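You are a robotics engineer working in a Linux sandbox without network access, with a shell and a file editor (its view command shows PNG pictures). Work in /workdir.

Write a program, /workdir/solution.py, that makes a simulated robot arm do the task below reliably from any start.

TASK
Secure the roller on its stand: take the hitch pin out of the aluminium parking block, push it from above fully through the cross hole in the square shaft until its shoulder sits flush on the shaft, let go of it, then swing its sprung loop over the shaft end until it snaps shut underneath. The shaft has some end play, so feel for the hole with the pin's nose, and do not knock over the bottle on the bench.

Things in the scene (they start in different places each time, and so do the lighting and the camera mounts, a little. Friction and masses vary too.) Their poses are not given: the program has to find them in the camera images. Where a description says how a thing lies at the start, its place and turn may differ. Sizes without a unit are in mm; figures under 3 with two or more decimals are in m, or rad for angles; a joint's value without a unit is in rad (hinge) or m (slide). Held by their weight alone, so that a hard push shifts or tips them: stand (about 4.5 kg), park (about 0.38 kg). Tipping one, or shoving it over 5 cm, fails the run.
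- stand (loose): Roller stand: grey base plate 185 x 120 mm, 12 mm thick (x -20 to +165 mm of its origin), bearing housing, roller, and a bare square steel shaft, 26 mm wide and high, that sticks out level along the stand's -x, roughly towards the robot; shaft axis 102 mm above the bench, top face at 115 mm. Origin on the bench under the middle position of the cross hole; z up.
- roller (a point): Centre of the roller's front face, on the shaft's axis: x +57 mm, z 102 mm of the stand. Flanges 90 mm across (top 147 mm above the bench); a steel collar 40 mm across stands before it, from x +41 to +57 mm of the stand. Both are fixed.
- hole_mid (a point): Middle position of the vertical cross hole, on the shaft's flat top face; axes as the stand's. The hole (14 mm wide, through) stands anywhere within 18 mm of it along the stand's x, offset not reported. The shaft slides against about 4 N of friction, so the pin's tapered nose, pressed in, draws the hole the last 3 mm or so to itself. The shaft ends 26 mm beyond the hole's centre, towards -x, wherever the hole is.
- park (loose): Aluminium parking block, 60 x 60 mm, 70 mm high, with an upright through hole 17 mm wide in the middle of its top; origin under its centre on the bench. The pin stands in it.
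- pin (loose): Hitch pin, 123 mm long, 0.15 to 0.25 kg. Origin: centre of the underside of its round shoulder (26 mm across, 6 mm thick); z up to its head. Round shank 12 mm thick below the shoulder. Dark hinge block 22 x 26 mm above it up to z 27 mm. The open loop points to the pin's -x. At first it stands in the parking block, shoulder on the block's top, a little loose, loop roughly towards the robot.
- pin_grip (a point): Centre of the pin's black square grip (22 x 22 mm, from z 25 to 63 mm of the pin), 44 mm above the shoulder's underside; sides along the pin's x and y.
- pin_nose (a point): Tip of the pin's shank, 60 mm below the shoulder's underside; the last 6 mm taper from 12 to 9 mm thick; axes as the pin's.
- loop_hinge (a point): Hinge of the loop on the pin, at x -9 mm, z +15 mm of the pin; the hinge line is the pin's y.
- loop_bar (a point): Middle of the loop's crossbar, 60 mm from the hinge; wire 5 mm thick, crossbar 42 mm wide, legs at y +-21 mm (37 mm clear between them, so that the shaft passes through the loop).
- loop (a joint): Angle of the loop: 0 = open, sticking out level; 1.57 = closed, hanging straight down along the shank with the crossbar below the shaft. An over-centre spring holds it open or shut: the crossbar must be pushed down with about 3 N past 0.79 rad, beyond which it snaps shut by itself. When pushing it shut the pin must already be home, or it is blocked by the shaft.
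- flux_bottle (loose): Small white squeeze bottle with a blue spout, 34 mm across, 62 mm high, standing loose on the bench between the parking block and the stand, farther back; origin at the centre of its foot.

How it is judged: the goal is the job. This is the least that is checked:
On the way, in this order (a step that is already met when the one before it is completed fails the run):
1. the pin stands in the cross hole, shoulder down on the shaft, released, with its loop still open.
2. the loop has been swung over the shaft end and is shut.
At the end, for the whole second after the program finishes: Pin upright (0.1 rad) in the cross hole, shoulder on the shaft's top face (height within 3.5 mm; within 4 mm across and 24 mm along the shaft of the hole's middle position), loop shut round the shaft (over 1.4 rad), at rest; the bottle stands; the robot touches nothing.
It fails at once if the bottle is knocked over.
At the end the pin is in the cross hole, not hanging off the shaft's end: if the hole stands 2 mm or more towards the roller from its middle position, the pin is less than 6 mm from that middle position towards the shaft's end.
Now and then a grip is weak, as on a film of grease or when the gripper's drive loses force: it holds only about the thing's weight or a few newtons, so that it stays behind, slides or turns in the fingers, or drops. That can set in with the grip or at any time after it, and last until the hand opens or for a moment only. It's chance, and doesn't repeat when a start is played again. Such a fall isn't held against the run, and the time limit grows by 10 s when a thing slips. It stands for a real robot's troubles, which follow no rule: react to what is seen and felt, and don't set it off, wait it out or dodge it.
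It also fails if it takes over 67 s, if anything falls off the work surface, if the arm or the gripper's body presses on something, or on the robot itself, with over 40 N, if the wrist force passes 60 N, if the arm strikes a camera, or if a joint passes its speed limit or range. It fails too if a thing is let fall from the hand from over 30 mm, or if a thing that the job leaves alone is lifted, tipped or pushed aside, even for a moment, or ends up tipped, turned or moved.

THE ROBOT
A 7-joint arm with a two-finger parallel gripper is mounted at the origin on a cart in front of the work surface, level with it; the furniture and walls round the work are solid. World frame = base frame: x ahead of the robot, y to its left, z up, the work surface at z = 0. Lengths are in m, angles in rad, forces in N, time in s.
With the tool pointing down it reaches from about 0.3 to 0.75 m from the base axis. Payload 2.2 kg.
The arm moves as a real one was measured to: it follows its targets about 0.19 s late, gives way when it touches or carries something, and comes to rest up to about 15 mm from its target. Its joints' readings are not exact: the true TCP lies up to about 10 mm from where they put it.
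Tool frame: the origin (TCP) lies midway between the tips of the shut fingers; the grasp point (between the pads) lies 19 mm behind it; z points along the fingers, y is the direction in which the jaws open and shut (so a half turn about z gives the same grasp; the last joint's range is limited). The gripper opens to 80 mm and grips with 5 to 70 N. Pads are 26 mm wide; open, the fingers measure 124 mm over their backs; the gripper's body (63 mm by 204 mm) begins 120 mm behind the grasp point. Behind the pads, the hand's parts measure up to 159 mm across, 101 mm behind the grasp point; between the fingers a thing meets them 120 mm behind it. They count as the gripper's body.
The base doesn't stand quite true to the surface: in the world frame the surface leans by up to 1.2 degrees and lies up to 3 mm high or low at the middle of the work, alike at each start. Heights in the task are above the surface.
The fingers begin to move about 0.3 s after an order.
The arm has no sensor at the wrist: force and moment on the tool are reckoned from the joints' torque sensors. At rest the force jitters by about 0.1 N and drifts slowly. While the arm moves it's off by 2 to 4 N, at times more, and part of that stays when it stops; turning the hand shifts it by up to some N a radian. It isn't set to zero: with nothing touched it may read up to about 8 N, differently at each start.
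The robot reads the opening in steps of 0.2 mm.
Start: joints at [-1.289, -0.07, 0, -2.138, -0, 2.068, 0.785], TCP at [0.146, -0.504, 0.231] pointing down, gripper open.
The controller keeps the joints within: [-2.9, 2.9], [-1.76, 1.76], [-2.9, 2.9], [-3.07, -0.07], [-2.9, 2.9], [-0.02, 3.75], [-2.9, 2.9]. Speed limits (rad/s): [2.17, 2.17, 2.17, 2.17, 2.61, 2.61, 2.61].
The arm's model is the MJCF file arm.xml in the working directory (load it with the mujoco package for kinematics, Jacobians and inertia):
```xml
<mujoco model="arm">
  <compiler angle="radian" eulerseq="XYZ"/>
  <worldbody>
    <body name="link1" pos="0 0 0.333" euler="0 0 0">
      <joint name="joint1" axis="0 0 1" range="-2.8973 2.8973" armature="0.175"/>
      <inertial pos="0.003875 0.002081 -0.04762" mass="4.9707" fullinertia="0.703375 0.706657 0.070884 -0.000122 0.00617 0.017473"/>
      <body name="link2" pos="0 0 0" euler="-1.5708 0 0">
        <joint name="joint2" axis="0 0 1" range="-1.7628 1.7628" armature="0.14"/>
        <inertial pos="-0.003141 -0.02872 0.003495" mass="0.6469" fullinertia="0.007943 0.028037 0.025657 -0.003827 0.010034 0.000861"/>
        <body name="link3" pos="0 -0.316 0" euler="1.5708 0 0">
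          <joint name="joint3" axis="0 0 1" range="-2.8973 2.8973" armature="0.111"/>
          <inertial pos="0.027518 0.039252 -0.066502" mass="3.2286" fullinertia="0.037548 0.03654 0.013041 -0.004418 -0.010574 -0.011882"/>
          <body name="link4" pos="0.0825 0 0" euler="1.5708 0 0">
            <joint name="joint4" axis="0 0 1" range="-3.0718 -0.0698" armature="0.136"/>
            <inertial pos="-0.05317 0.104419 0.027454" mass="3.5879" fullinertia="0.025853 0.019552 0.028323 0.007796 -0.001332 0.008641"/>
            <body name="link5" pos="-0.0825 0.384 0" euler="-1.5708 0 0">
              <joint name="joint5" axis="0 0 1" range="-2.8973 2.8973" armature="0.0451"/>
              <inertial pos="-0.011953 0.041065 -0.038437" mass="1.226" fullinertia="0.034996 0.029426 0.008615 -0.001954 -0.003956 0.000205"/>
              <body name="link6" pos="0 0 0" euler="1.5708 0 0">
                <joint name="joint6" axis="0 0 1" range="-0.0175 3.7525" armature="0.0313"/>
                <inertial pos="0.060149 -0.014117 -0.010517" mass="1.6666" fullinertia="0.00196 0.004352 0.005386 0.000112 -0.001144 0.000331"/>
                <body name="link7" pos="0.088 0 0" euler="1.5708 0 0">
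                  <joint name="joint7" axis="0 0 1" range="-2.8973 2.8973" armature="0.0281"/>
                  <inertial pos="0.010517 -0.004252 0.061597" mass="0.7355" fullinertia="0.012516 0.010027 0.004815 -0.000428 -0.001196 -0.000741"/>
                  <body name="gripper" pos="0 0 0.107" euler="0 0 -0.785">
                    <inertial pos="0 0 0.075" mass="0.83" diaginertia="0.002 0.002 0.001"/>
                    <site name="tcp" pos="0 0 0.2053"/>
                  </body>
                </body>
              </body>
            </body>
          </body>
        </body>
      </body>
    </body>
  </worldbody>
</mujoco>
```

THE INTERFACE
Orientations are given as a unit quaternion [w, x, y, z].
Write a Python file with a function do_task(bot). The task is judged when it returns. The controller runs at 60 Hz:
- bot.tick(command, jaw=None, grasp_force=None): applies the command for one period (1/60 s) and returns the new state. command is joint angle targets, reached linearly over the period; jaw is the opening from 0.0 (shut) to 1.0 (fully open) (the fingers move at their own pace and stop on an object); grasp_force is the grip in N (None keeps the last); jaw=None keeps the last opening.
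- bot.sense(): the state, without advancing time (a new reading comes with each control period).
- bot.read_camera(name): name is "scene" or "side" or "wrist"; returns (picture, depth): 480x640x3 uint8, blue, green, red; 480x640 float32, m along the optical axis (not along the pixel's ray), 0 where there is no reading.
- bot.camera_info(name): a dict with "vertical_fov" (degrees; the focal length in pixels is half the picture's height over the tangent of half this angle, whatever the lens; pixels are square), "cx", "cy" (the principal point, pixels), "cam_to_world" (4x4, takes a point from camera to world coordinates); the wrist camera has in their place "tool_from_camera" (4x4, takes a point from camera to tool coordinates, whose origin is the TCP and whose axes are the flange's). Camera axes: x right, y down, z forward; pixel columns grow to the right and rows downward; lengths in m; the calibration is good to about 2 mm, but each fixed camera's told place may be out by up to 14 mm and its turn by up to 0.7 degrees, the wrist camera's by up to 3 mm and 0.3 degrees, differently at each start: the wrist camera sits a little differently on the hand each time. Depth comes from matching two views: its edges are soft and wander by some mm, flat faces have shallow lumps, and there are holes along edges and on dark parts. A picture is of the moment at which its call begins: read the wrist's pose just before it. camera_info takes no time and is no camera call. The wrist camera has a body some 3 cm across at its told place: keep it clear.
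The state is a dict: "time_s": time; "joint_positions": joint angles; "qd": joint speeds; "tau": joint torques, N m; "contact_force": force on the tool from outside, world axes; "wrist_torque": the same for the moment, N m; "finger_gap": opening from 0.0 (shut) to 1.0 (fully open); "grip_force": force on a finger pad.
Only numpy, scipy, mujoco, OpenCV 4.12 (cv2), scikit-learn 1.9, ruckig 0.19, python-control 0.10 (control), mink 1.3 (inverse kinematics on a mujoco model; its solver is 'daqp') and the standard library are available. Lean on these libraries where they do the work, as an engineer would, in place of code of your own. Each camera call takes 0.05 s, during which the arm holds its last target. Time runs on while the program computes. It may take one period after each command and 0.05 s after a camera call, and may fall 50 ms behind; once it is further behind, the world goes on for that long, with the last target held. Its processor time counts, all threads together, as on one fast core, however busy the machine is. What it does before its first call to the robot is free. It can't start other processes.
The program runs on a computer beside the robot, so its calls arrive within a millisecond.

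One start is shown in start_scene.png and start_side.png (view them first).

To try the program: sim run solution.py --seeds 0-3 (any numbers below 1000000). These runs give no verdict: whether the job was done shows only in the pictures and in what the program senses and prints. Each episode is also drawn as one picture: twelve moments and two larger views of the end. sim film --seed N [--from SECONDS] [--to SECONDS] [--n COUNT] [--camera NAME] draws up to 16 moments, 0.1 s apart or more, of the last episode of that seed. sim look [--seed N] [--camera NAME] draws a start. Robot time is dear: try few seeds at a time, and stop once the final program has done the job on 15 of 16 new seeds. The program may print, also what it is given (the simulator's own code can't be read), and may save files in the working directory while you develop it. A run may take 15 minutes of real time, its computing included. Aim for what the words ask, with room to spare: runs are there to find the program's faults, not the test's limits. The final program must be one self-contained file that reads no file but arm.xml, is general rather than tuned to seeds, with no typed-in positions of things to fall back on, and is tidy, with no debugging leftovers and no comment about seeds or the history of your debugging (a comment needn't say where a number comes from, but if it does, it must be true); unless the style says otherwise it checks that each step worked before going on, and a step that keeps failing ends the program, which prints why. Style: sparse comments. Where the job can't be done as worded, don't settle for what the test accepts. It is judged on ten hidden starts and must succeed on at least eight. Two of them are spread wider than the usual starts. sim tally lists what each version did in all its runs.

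View /workdir/start_scene.png

View /workdir/start_side.png

```bash
cd /workdir; ls -la; sim --help; nproc; python -V
```

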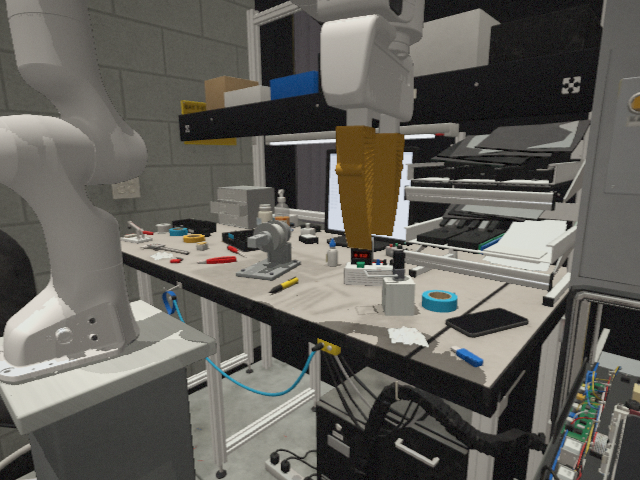

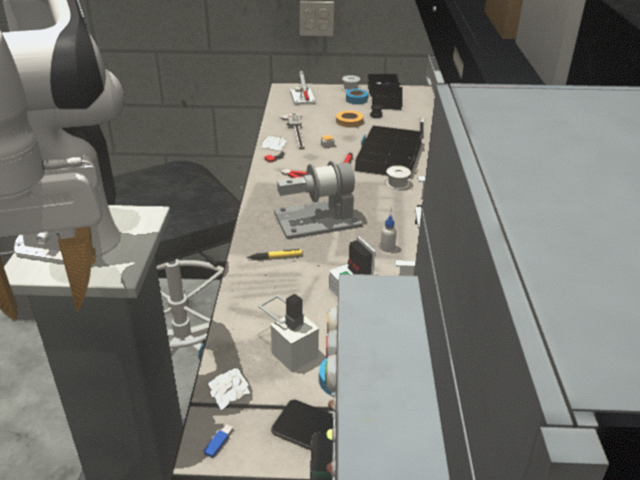

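```text
total 1008
drwxr-xr-x  3 agent agent   4096 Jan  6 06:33 .
drwxr-xr-x 23 root  root    4096 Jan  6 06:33 ..
-rw-r--r--  1 agent agent   2537 Jan  1  1970 arm.xml
drwxr-xr-x  2 agent agent   4096 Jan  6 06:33 pics
-rw-r--r--  1 agent agent 530777 Jan  1  1970 start_scene.png
-rw-r--r--  1 agent agent 480714 Jan  1  1970 start_side.png
usage: sim [-h] {run,look,film,tally} ...

positional arguments:
  {run,look,film,tally}

options:
  -h, --help            show this help message and exit
4
Python 3.13.15
```

```bash
cd /workdir; ls pics; for c in run look film tally; do sim $c --help; done; sim look --seed 1; sim look --seed 2 --camera side;  sim look --seed 2 --camera wrist
```

```text
usage: sim run [-h] [--seeds SEEDS] [--film] program

positional arguments:
  program

options:
  -h, --help     show this help message and exit
  --seeds SEEDS
  --film
usage: sim look [-h] [--seed SEED] [--camera CAMERA]

options:
  -h, --help       show this help message and exit
  --seed SEED
  --camera CAMERA
usage: sim film [-h] [--seed SEED] [--from START] [--to STOP] [--n N]
                [--camera CAMERA]

options:
  -h, --help       show this help message and exit
  --seed SEED
  --from START
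  --to STOP
  --n N
  --camera CAMERA
usage: sim tally [-h] [program]

positional arguments:
  program

options:
  -h, --help  show this help message and exit
picture: /workdir/pics/look_1.png
picture: /workdir/pics/look_2.png
picture: /workdir/pics/look_3.png
```

View /workdir/pics/look_1.png

View /workdir/pics/look_2.png

View /workdir/pics/look_3.png

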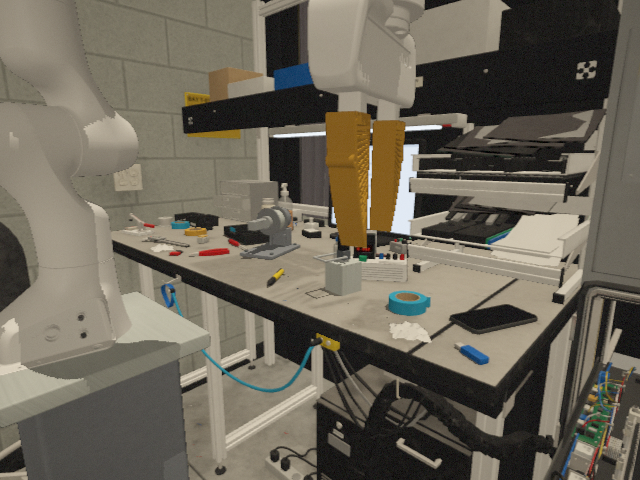

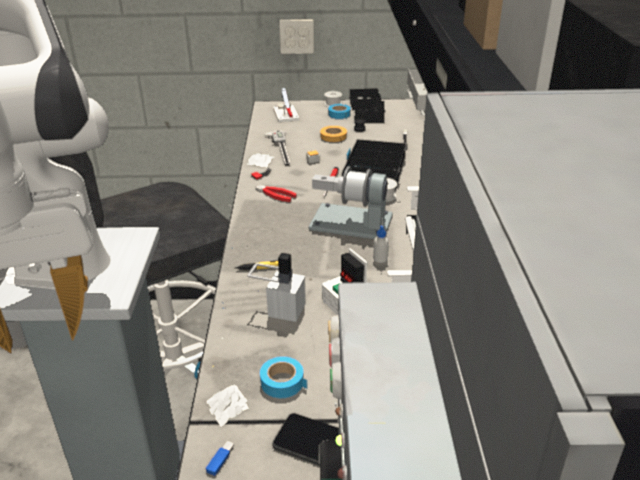

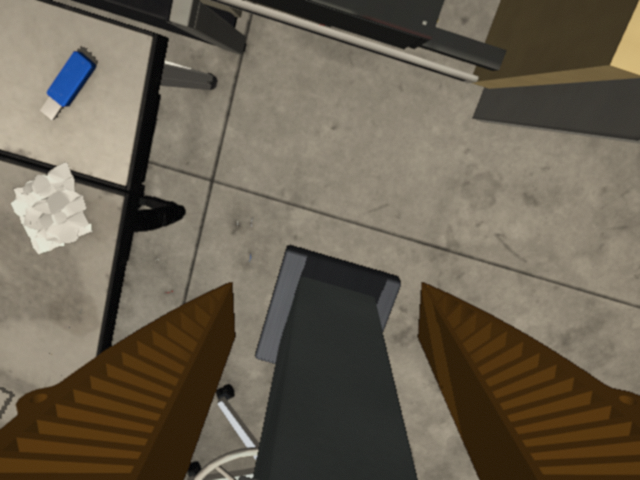

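```bash
cd /workdir; mkdir -p d; cat > cap.py <<'E'
import pickle, numpy as np, glob
def do_task(bot):
    s=bot.sense(); out={'s':s}
    for n in ('scene','side','wrist'):
        out[n]=(bot.read_camera(n),bot.camera_info(n)); print(n,bot.camera_info(n))
    print(s)
    pickle.dump(out,open('d/cap%d.pkl'%len(glob.glob('d/cap*')),'wb'))
E
sim run cap.py --seeds 0-5 | head -80; ls d
```

```text
seed 0: ran (1.45 s)
  peaks (forces smoothed over 0.04 s; joint_speed as a share of its limit): {'wrist_N': 0.07, 'joint_speed': 0.0}
  printed:
    scene {'vertical_fov': 63.51167047610137, 'cx': 319.1320609516945, 'cy': 241.63503186718458, 'cam_to_world': array([[ 0.68434157, -0.18490257,  0.70532805, -0.19485087],
           [-0.72821693, -0.12408948,  0.67401921, -0.76568744],
           [-0.0371041 , -0.97489119, -0.21956877,  0.31833803],
           [ 0.        ,  0.        ,  0.        ,  1.        ]])}
    side {'vertical_fov': 40.94426507886803, 'cx': 310.2247289295708, 'cy': 237.14726734363884, 'cam_to_world': array([[ 0.99936359, -0.03174559, -0.01626763,  0.52599733],
           [-0.00380734, -0.5483703 ,  0.83622695, -1.17606467],
           [-0.0354672 , -0.83563283, -0.54814218,  0.81218198],
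           [ 0.        ,  0.        ,  0.        ,  1.        ]])}
    wrist {'vertical_fov': 54.77971797394989, 'cx': 316.6261386833411, 'cy': 240.41938474081508, 'tool_from_camera': array([[-1.51829160e-04, -9.61537041e-01, -2.74675254e-01,
             8.11672082e-02],
           [ 9.99999432e-01, -4.35855475e-04,  9.73011242e-04,
            -3.11994685e-03],
           [-1.05530506e-03, -2.74674950e-01,  9.61536561e-01,
            -1.85733830e-01],
           [ 0.00000000e+00,  0.00000000e+00,  0.00000000e+00,
             1.00000000e+00]])}
    {'time_s': 0.0, 'joint_positions': array([-1.28900290e+00, -7.11278029e-02,  1.53602902e-05, -2.13719405e+00,
           -4.94890431e-08,  2.06799702e+00,  7.85005149e-01]), 'qd': array([-0.00242137, -0.00138231, -0.00188068, -0.0001528 ,  0.00099131,
            0.00382826,  0.00071004]), 'tau': array([ -0.94352156, -29.42457863,  -0.92342968,  24.46511131,
             0.29304521,   3.02331145,   0.07121476]), 'contact_force': array([ 1.73497964,  1.99194409, -3.25085522]), 'wrist_torque': array([ 0.33046115, -0.13781856,  0.09100092]), 'grip_force': 0.0, 'finger_gap': 1.0001739130434784}
seed 1: ran (1.45 s)
  peaks (forces smoothed over 0.04 s; joint_speed as a share of its limit): {'wrist_N': 0.07, 'joint_speed': 0.0}
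  printed:
    scene {'vertical_fov': 63.51167047610137, 'cx': 319.1320609516945, 'cy': 241.63503186718458, 'cam_to_world': array([[ 0.68796557, -0.16456129,  0.70684012, -0.17527313],
           [-0.72572817, -0.14969802,  0.67149767, -0.74502075],
           [-0.00468995, -0.97494107, -0.22241385,  0.31292252],
           [ 0.        ,  0.        ,  0.        ,  1.        ]])}
    side {'vertical_fov': 40.94426507886803, 'cx': 310.2247289295708, 'cy': 237.14726734363884, 'cam_to_world': array([[ 0.9996413 , -0.01087879, -0.02447282,  0.54405369],
           [ 0.01367733, -0.57826746,  0.8157326 , -1.17165082],
           [-0.02302602, -0.81577472, -0.57791125,  0.83611364],
           [ 0.        ,  0.        ,  0.        ,  1.        ]])}
    wrist {'vertical_fov': 54.77971797394989, 'cx': 316.6261386833411, 'cy': 240.41938474081508, 'tool_from_camera': array([[-1.51829160e-04, -9.61537041e-01, -2.74675254e-01,
             8.11670369e-02],
           [ 9.99999432e-01, -4.35855475e-04,  9.73011242e-04,
            -3.11869563e-03],
           [-1.05530506e-03, -2.74674950e-01,  9.61536561e-01,
            -1.85732279e-01],
           [ 0.00000000e+00,  0.00000000e+00,  0.00000000e+00,
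             1.00000000e+00]])}
    {'time_s': 0.0, 'joint_positions': array([-1.28899955e+00, -7.11247299e-02,  1.06839794e-05, -2.13719738e+00,
            8.97743774e-07,  2.06800589e+00,  7.84998521e-01]), 'qd': array([-0.00206988, -0.00048966,  0.00270512,  0.00192657,  0.00129303,
            0.00200379,  0.00139866]), 'tau': array([  0.78364043, -28.26545057,   0.82519061,  22.23549513,
             0.65492721,   2.10594094,  -0.0284004 ]), 'contact_force': array([-0.0743173 , -2.85629574, -0.86410636]), 'wrist_torque': array([-0.00156588, -0.00358013, -0.00417772]), 'grip_force': 0.0, 'finger_gap': 1.0001739130434784}
seed 2: ran (1.45 s)
  peaks (forces smoothed over 0.04 s; joint_speed as a share of its limit): {'wrist_N': 0.07, 'joint_speed': 0.0}
  printed:
    scene {'vertical_fov': 63.51167047610137, 'cx': 319.1320609516945, 'cy': 241.63503186718458, 'cam_to_world': array([[ 6.88484239e-01, -1.65281177e-01,  7.06166825e-01,
            -2.02072455e-01],
           [-7.25251255e-01, -1.56548204e-01,  6.70450055e-01,
            -7.59534546e-01],
           [-2.63626163e-04, -9.73742672e-01, -2.27651353e-01,
             3.19008916e-01],
           [ 0.00000000e+00,  0.00000000e+00,  0.00000000e+00,
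             1.00000000e+00]])}
    side {'vertical_fov': 40.94426507886803, 'cx': 310.2247289295708, 'cy': 237.14726734363884, 'cam_to_world': array([[ 0.99980443, -0.01473044, -0.01319531,  0.55130909],
           [ 0.00307557, -0.54329514,  0.83953614, -1.1718124 ],
           [-0.01953569, -0.83941253, -0.54314358,  0.83254129],
           [ 0.        ,  0.        ,  0.        ,  1.        ]])}
    wrist {'vertical_fov': 54.77971797394989, 'cx': 316.6261386833411, 'cy': 240.41938474081508, 'tool_from_camera': array([[-1.51829160e-04, -9.61537041e-01, -2.74675254e-01,
             8.11692612e-02],
           [ 9.99999432e-01, -4.35855475e-04,  9.73011242e-04,
            -3.11495625e-03],
           [-1.05530506e-03, -2.74674950e-01,  9.61536561e-01,
            -1.85731526e-01],
           [ 0.00000000e+00,  0.00000000e+00,  0.00000000e+00,
             1.00000000e+00]])}
    {'time_s': 0.0, 'joint_positions': array([-1.28899503e+00, -7.11246151e-02,  1.28406106e-05, -2.13719436e+00,
           -2.75043821e-06,  2.06800858e+00,  7.85000756e-01]), 'qd': array([ 0.00148059,  0.00046935,  0.00155039, -0.00190511,  0.00099631,
            0.00077735,  0.00065567]), 'tau': array([  0.40975975, -29.19558032,   0.39108795,  23.712679  ,
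             0.38468813,   2.53775512,  -0.06103879]), 'contact_force': array([-0.14172404, -0.30134144, -3.0445639 ]), 'wrist_torque': array([ 0.05766412, -0.23208571,  0.01892429]), 'grip_force': 0.0, 'finger_gap': 1.0001739130434784}
seed 3: ran (1.45 s)
  peaks (forces smoothed over 0.04 s; joint_speed as a share of its limit): {'wrist_N': 0.07, 'joint_speed': 0.0}
  printed:
    scene {'vertical_fov': 63.51167047610137, 'cx': 319.1320609516945, 'cy': 241.63503186718458, 'cam_to_world': array([[ 0.70765168, -0.13851226,  0.69285169, -0.18986728],
           [-0.70596834, -0.17878056,  0.68530739, -0.74600197],
           [ 0.02894494, -0.97409028, -0.22429963,  0.32358239],
           [ 0.        ,  0.        ,  0.        ,  1.        ]])}
cap0.pkl
cap1.pkl
cap2.pkl
cap3.pkl
cap4.pkl
cap5.pkl
```

```bash
cd /workdir; cat > viz.py <<'E'
import pickle, numpy as np, cv2
def cloud(dep,info,T):
    f=240/np.tan(np.radians(info['vertical_fov'])/2)
    v,u=np.mgrid[:480,:640]
    P=np.stack([(u-info['cx'])/f*dep,(v-info['cy'])/f*dep,dep],-1)
    return P@T[:3,:3].T+T[:3,3]
def top(P,C,x0,x1,y0,y1,res,z0=-.02,z1=.2):
    m=(P[:,0]>x0)&(P[:,0]<x1)&(P[:,1]>y0)&(P[:,1]<y1)&(P[:,2]>z0)&(P[:,2]<z1)
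    P=P[m];C=C[m];o=np.argsort(P[:,2]);P=P[o];C=C[o]
    H=int((x1-x0)/res)+1;W=int((y1-y0)/res)+1
    a=np.zeros((H,W,3),np.uint8);b=a.copy()
    r=((x1-P[:,0])/res).astype(int);c=((y1-P[:,1])/res).astype(int)
    a[r,c]=C
    b[r,c]=cv2.applyColorMap(((P[:,2]-z0)/(z1-z0)*255).astype(np.uint8)[:,None],cv2.COLORMAP_TURBO)[:,0]
    return a,b
E
python - <<'E'
from viz import *
rows=[]
for i in range(6):
    d=pickle.load(open(f'd/cap{i}.pkl','rb'));r=[]
    for n in ('scene','side'):
        (im,dep),info=d[n];P=cloud(dep,info,info['cam_to_world']);m=dep>0
        a,b=top(P[m],im[m],.2,.9,-.7,.6,.003);r+=[a,b]
    rows.append(np.hstack(r))
cv2.imwrite('pics/a.png',np.vstack(rows))
d=pickle.load(open(f'd/cap0.pkl','rb'));Ps=[];Cs=[]
for n in ('scene','side'):
    (im,dep),info=d[n];P=cloud(dep,info,info['cam_to_world']);m=dep>0;Ps.append(P[m]);Cs.append(im[m])
a,b=top(np.vstack(Ps),np.vstack(Cs),-.3,1.1,-1,.8,.003,.1,1.0)
cv2.imwrite('pics/b.png',np.hstack([a,b]))
E
```

View /workdir/pics/a.png

View /workdir/pics/b.png

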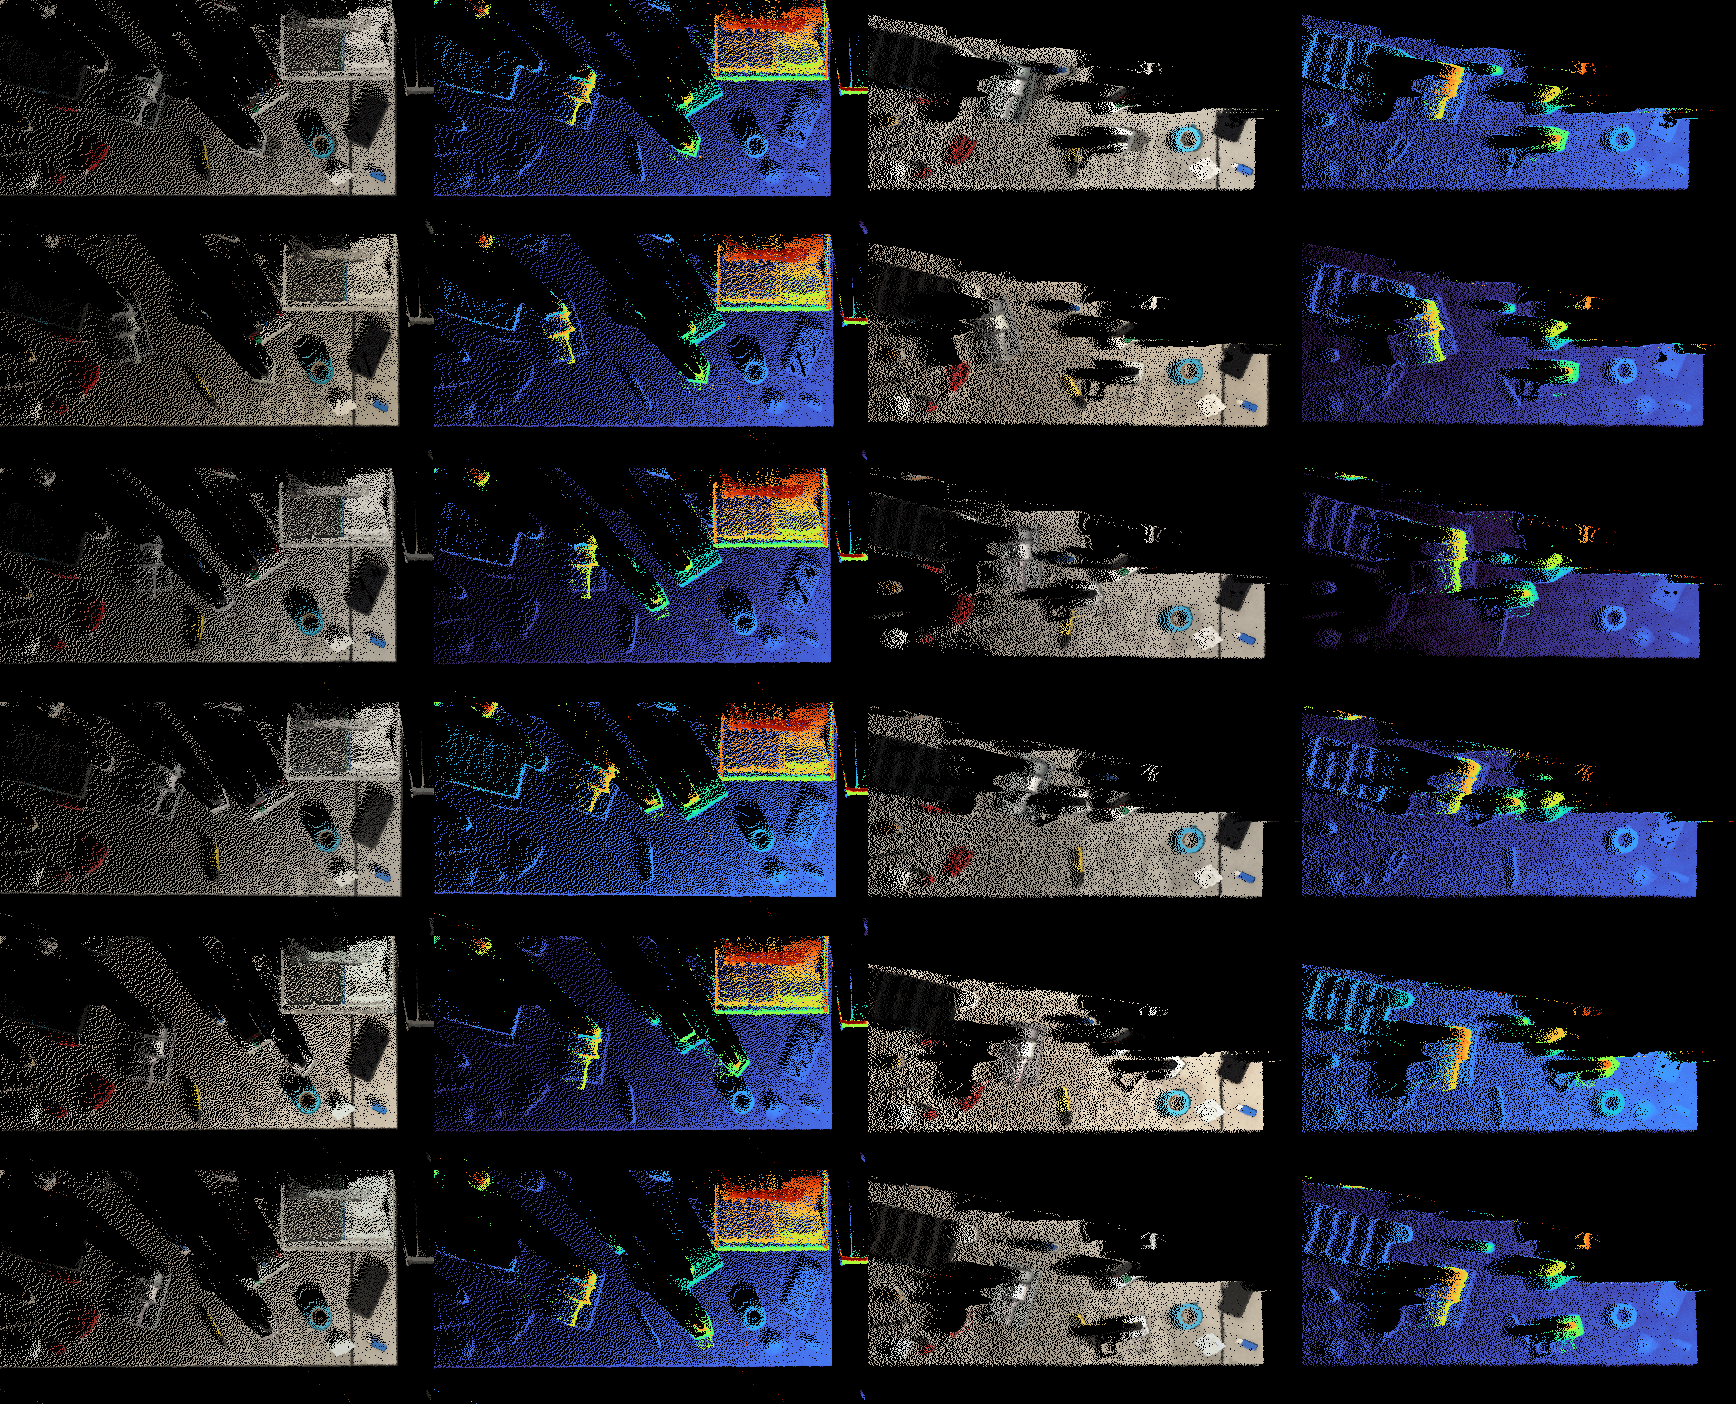

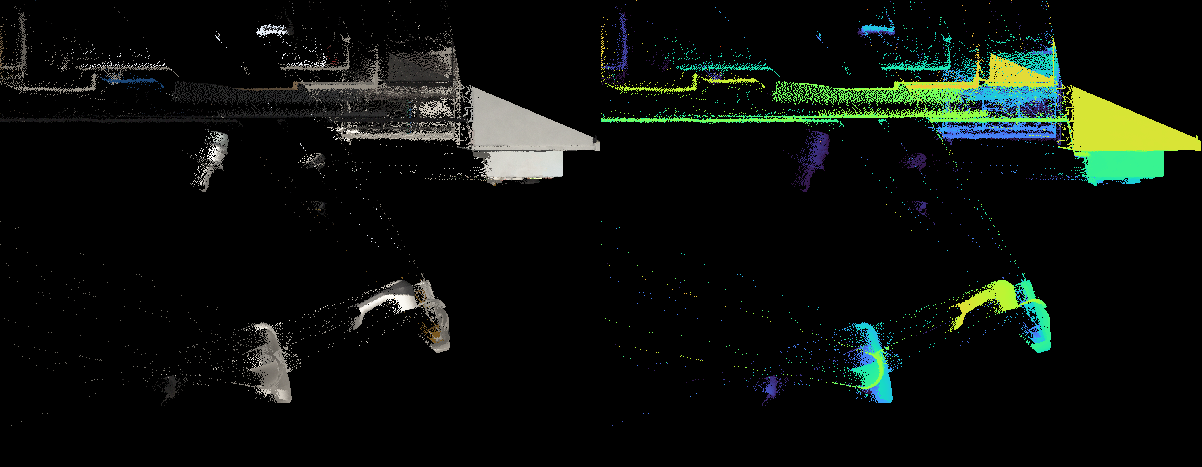

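```bash
cd /workdir; cat > base.py <<'E'
import numpy as np, mujoco, mink, cv2
from ruckig import Ruckig, InputParameter, Trajectory
from scipy.spatial.transform import Rotation as Rot
DT=1/60
def down(yaw):
    c,s=np.cos(yaw),np.sin(yaw)
    return np.array([[c,s,0],[s,-c,0],[0,0,-1.]])
def pose(R,p):
    T=np.eye(4);T[:3,:3]=R;T[:3,3]=p;return T
class Arm:
    def __init__(s,bot):
        s.bot=bot
        s.m=mujoco.MjModel.from_xml_path('arm.xml');s.d=mujoco.MjData(s.m)
        s.cfg=mink.Configuration(s.m)
        s.task=mink.FrameTask('tcp','site',1.,.5)
        s.post=mink.PostureTask(s.m,[1e-3,1e-3,3e-2,1e-3,1e-3,1e-3,1e-3])
        s.lim=[mink.ConfigurationLimit(s.m)]
        s.s=bot.sense();s.q=s.s['joint_positions'].copy();s.post.set_target(s.q)
        s.goal=s.fk(s.q);s.bias=np.zeros(7);s.log=[]
    def fk(s,q):
        s.d.qpos[:]=q;mujoco.mj_kinematics(s.m,s.d)
        return pose(s.d.site_xmat[0].reshape(3,3),s.d.site_xpos[0])
    def tcp(s): return s.fk(s.s['joint_positions'])
    def ik(s,T,n=2):
        s.cfg.update(s.q);s.task.set_target(mink.SE3.from_matrix(T))
        for _ in range(n):
            v=mink.solve_ik(s.cfg,[s.task,s.post],1.,'daqp',1e-8,limits=s.lim);s.cfg.integrate_inplace(v,1.)
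        return s.cfg.q.copy()
    def step(s,T=None,**k):
        if T is not None: s.goal=T;s.q=s.ik(T)
        s.s=s.bot.tick(s.q+s.bias,**k)
        s.log.append(np.r_[s.s['time_s'],s.q,s.bias,s.s['joint_positions'],s.goal[:3,3],s.tcp()[:3,3],s.s['contact_force'],s.s['tau'],s.s['finger_gap']])
    def move(s,T,v=.35,a=1.):
        A=s.goal.copy();d=T[:3,3]-A[:3,3];w=Rot.from_matrix(T[:3,:3]@A[:3,:3].T).as_rotvec()
        L=max(np.linalg.norm(d),np.linalg.norm(w)*.25,1e-5)
        i=InputParameter(1);i.target_position=[L];i.max_velocity=[v];i.max_acceleration=[a];i.max_jerk=[6*a]
        tr=Trajectory(1);Ruckig(1).calculate(i,tr)
        for t in np.arange(DT,tr.duration+DT,DT):
            u=tr.at_time(min(t,tr.duration))[0][0]/L
            s.step(pose(Rot.from_rotvec(w*u).as_matrix()@A[:3,:3],A[:3,3]+u*d))
    def wait(s,t,ki=0,**k):
        for _ in range(int(t*60)):
            s.bias+=ki*DT*(s.q-s.s['joint_positions']);s.step(**k)
    def shot(s):
        s.s=s.bot.sense();T=s.tcp();im,dep=s.bot.read_camera('wrist');return dict(T=T,im=im,dep=dep,info=s.bot.camera_info('wrist'),q=s.s['joint_positions'])
E
cat > cap2.py <<'E'
import sys;sys.path.insert(0,'/workdir')
exec(open('/workdir/base.py').read())
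import pickle,glob
def do_task(bot):
    a=Arm(bot);sh=[]
    for p,y in [((.42,-.25,.30),-.3),((.48,-.28,.19),-.3),((.45,0,.30),0),((.50,.17,.22),0)]:
        a.move(pose(down(y),p));a.wait(.8);sh.append(a.shot());a.wait(1.5,2.5)
    for dx in [(.002,0,0),(0,.002,0),(0,0,-.002),(-.01,0,0),(0,0,.01)]:
        a.move(pose(down(0),a.goal[:3,3]+dx));a.wait(1)
    a.wait(1.5,jaw=0);sh.append(a.shot())
    pickle.dump((sh,np.array(a.log)),open('d/w%d.pkl'%len(glob.glob('d/w*')),'wb'))
E
sim run cap2.py --seeds 0-0;  sim run cap2.py --seeds 1-1; ls d; python -c "import matplotlib"
```

```text
seed 0: ran (23.72 s)
  peaks (forces smoothed over 0.04 s; joint_speed as a share of its limit): {'wrist_N': 1.76, 'joint_speed': 0.33}
seed 0 drawn, picture: /workdir/pics/film_7_0.png
1 run
seed 1: ran (23.72 s)
  peaks (forces smoothed over 0.04 s; joint_speed as a share of its limit): {'wrist_N': 1.75, 'joint_speed': 0.33}
seed 1 drawn, picture: /workdir/pics/film_8_1.png
1 run
cap0.pkl
cap1.pkl
cap2.pkl
cap3.pkl
cap4.pkl
cap5.pkl
w0.pkl
w1.pkl
```

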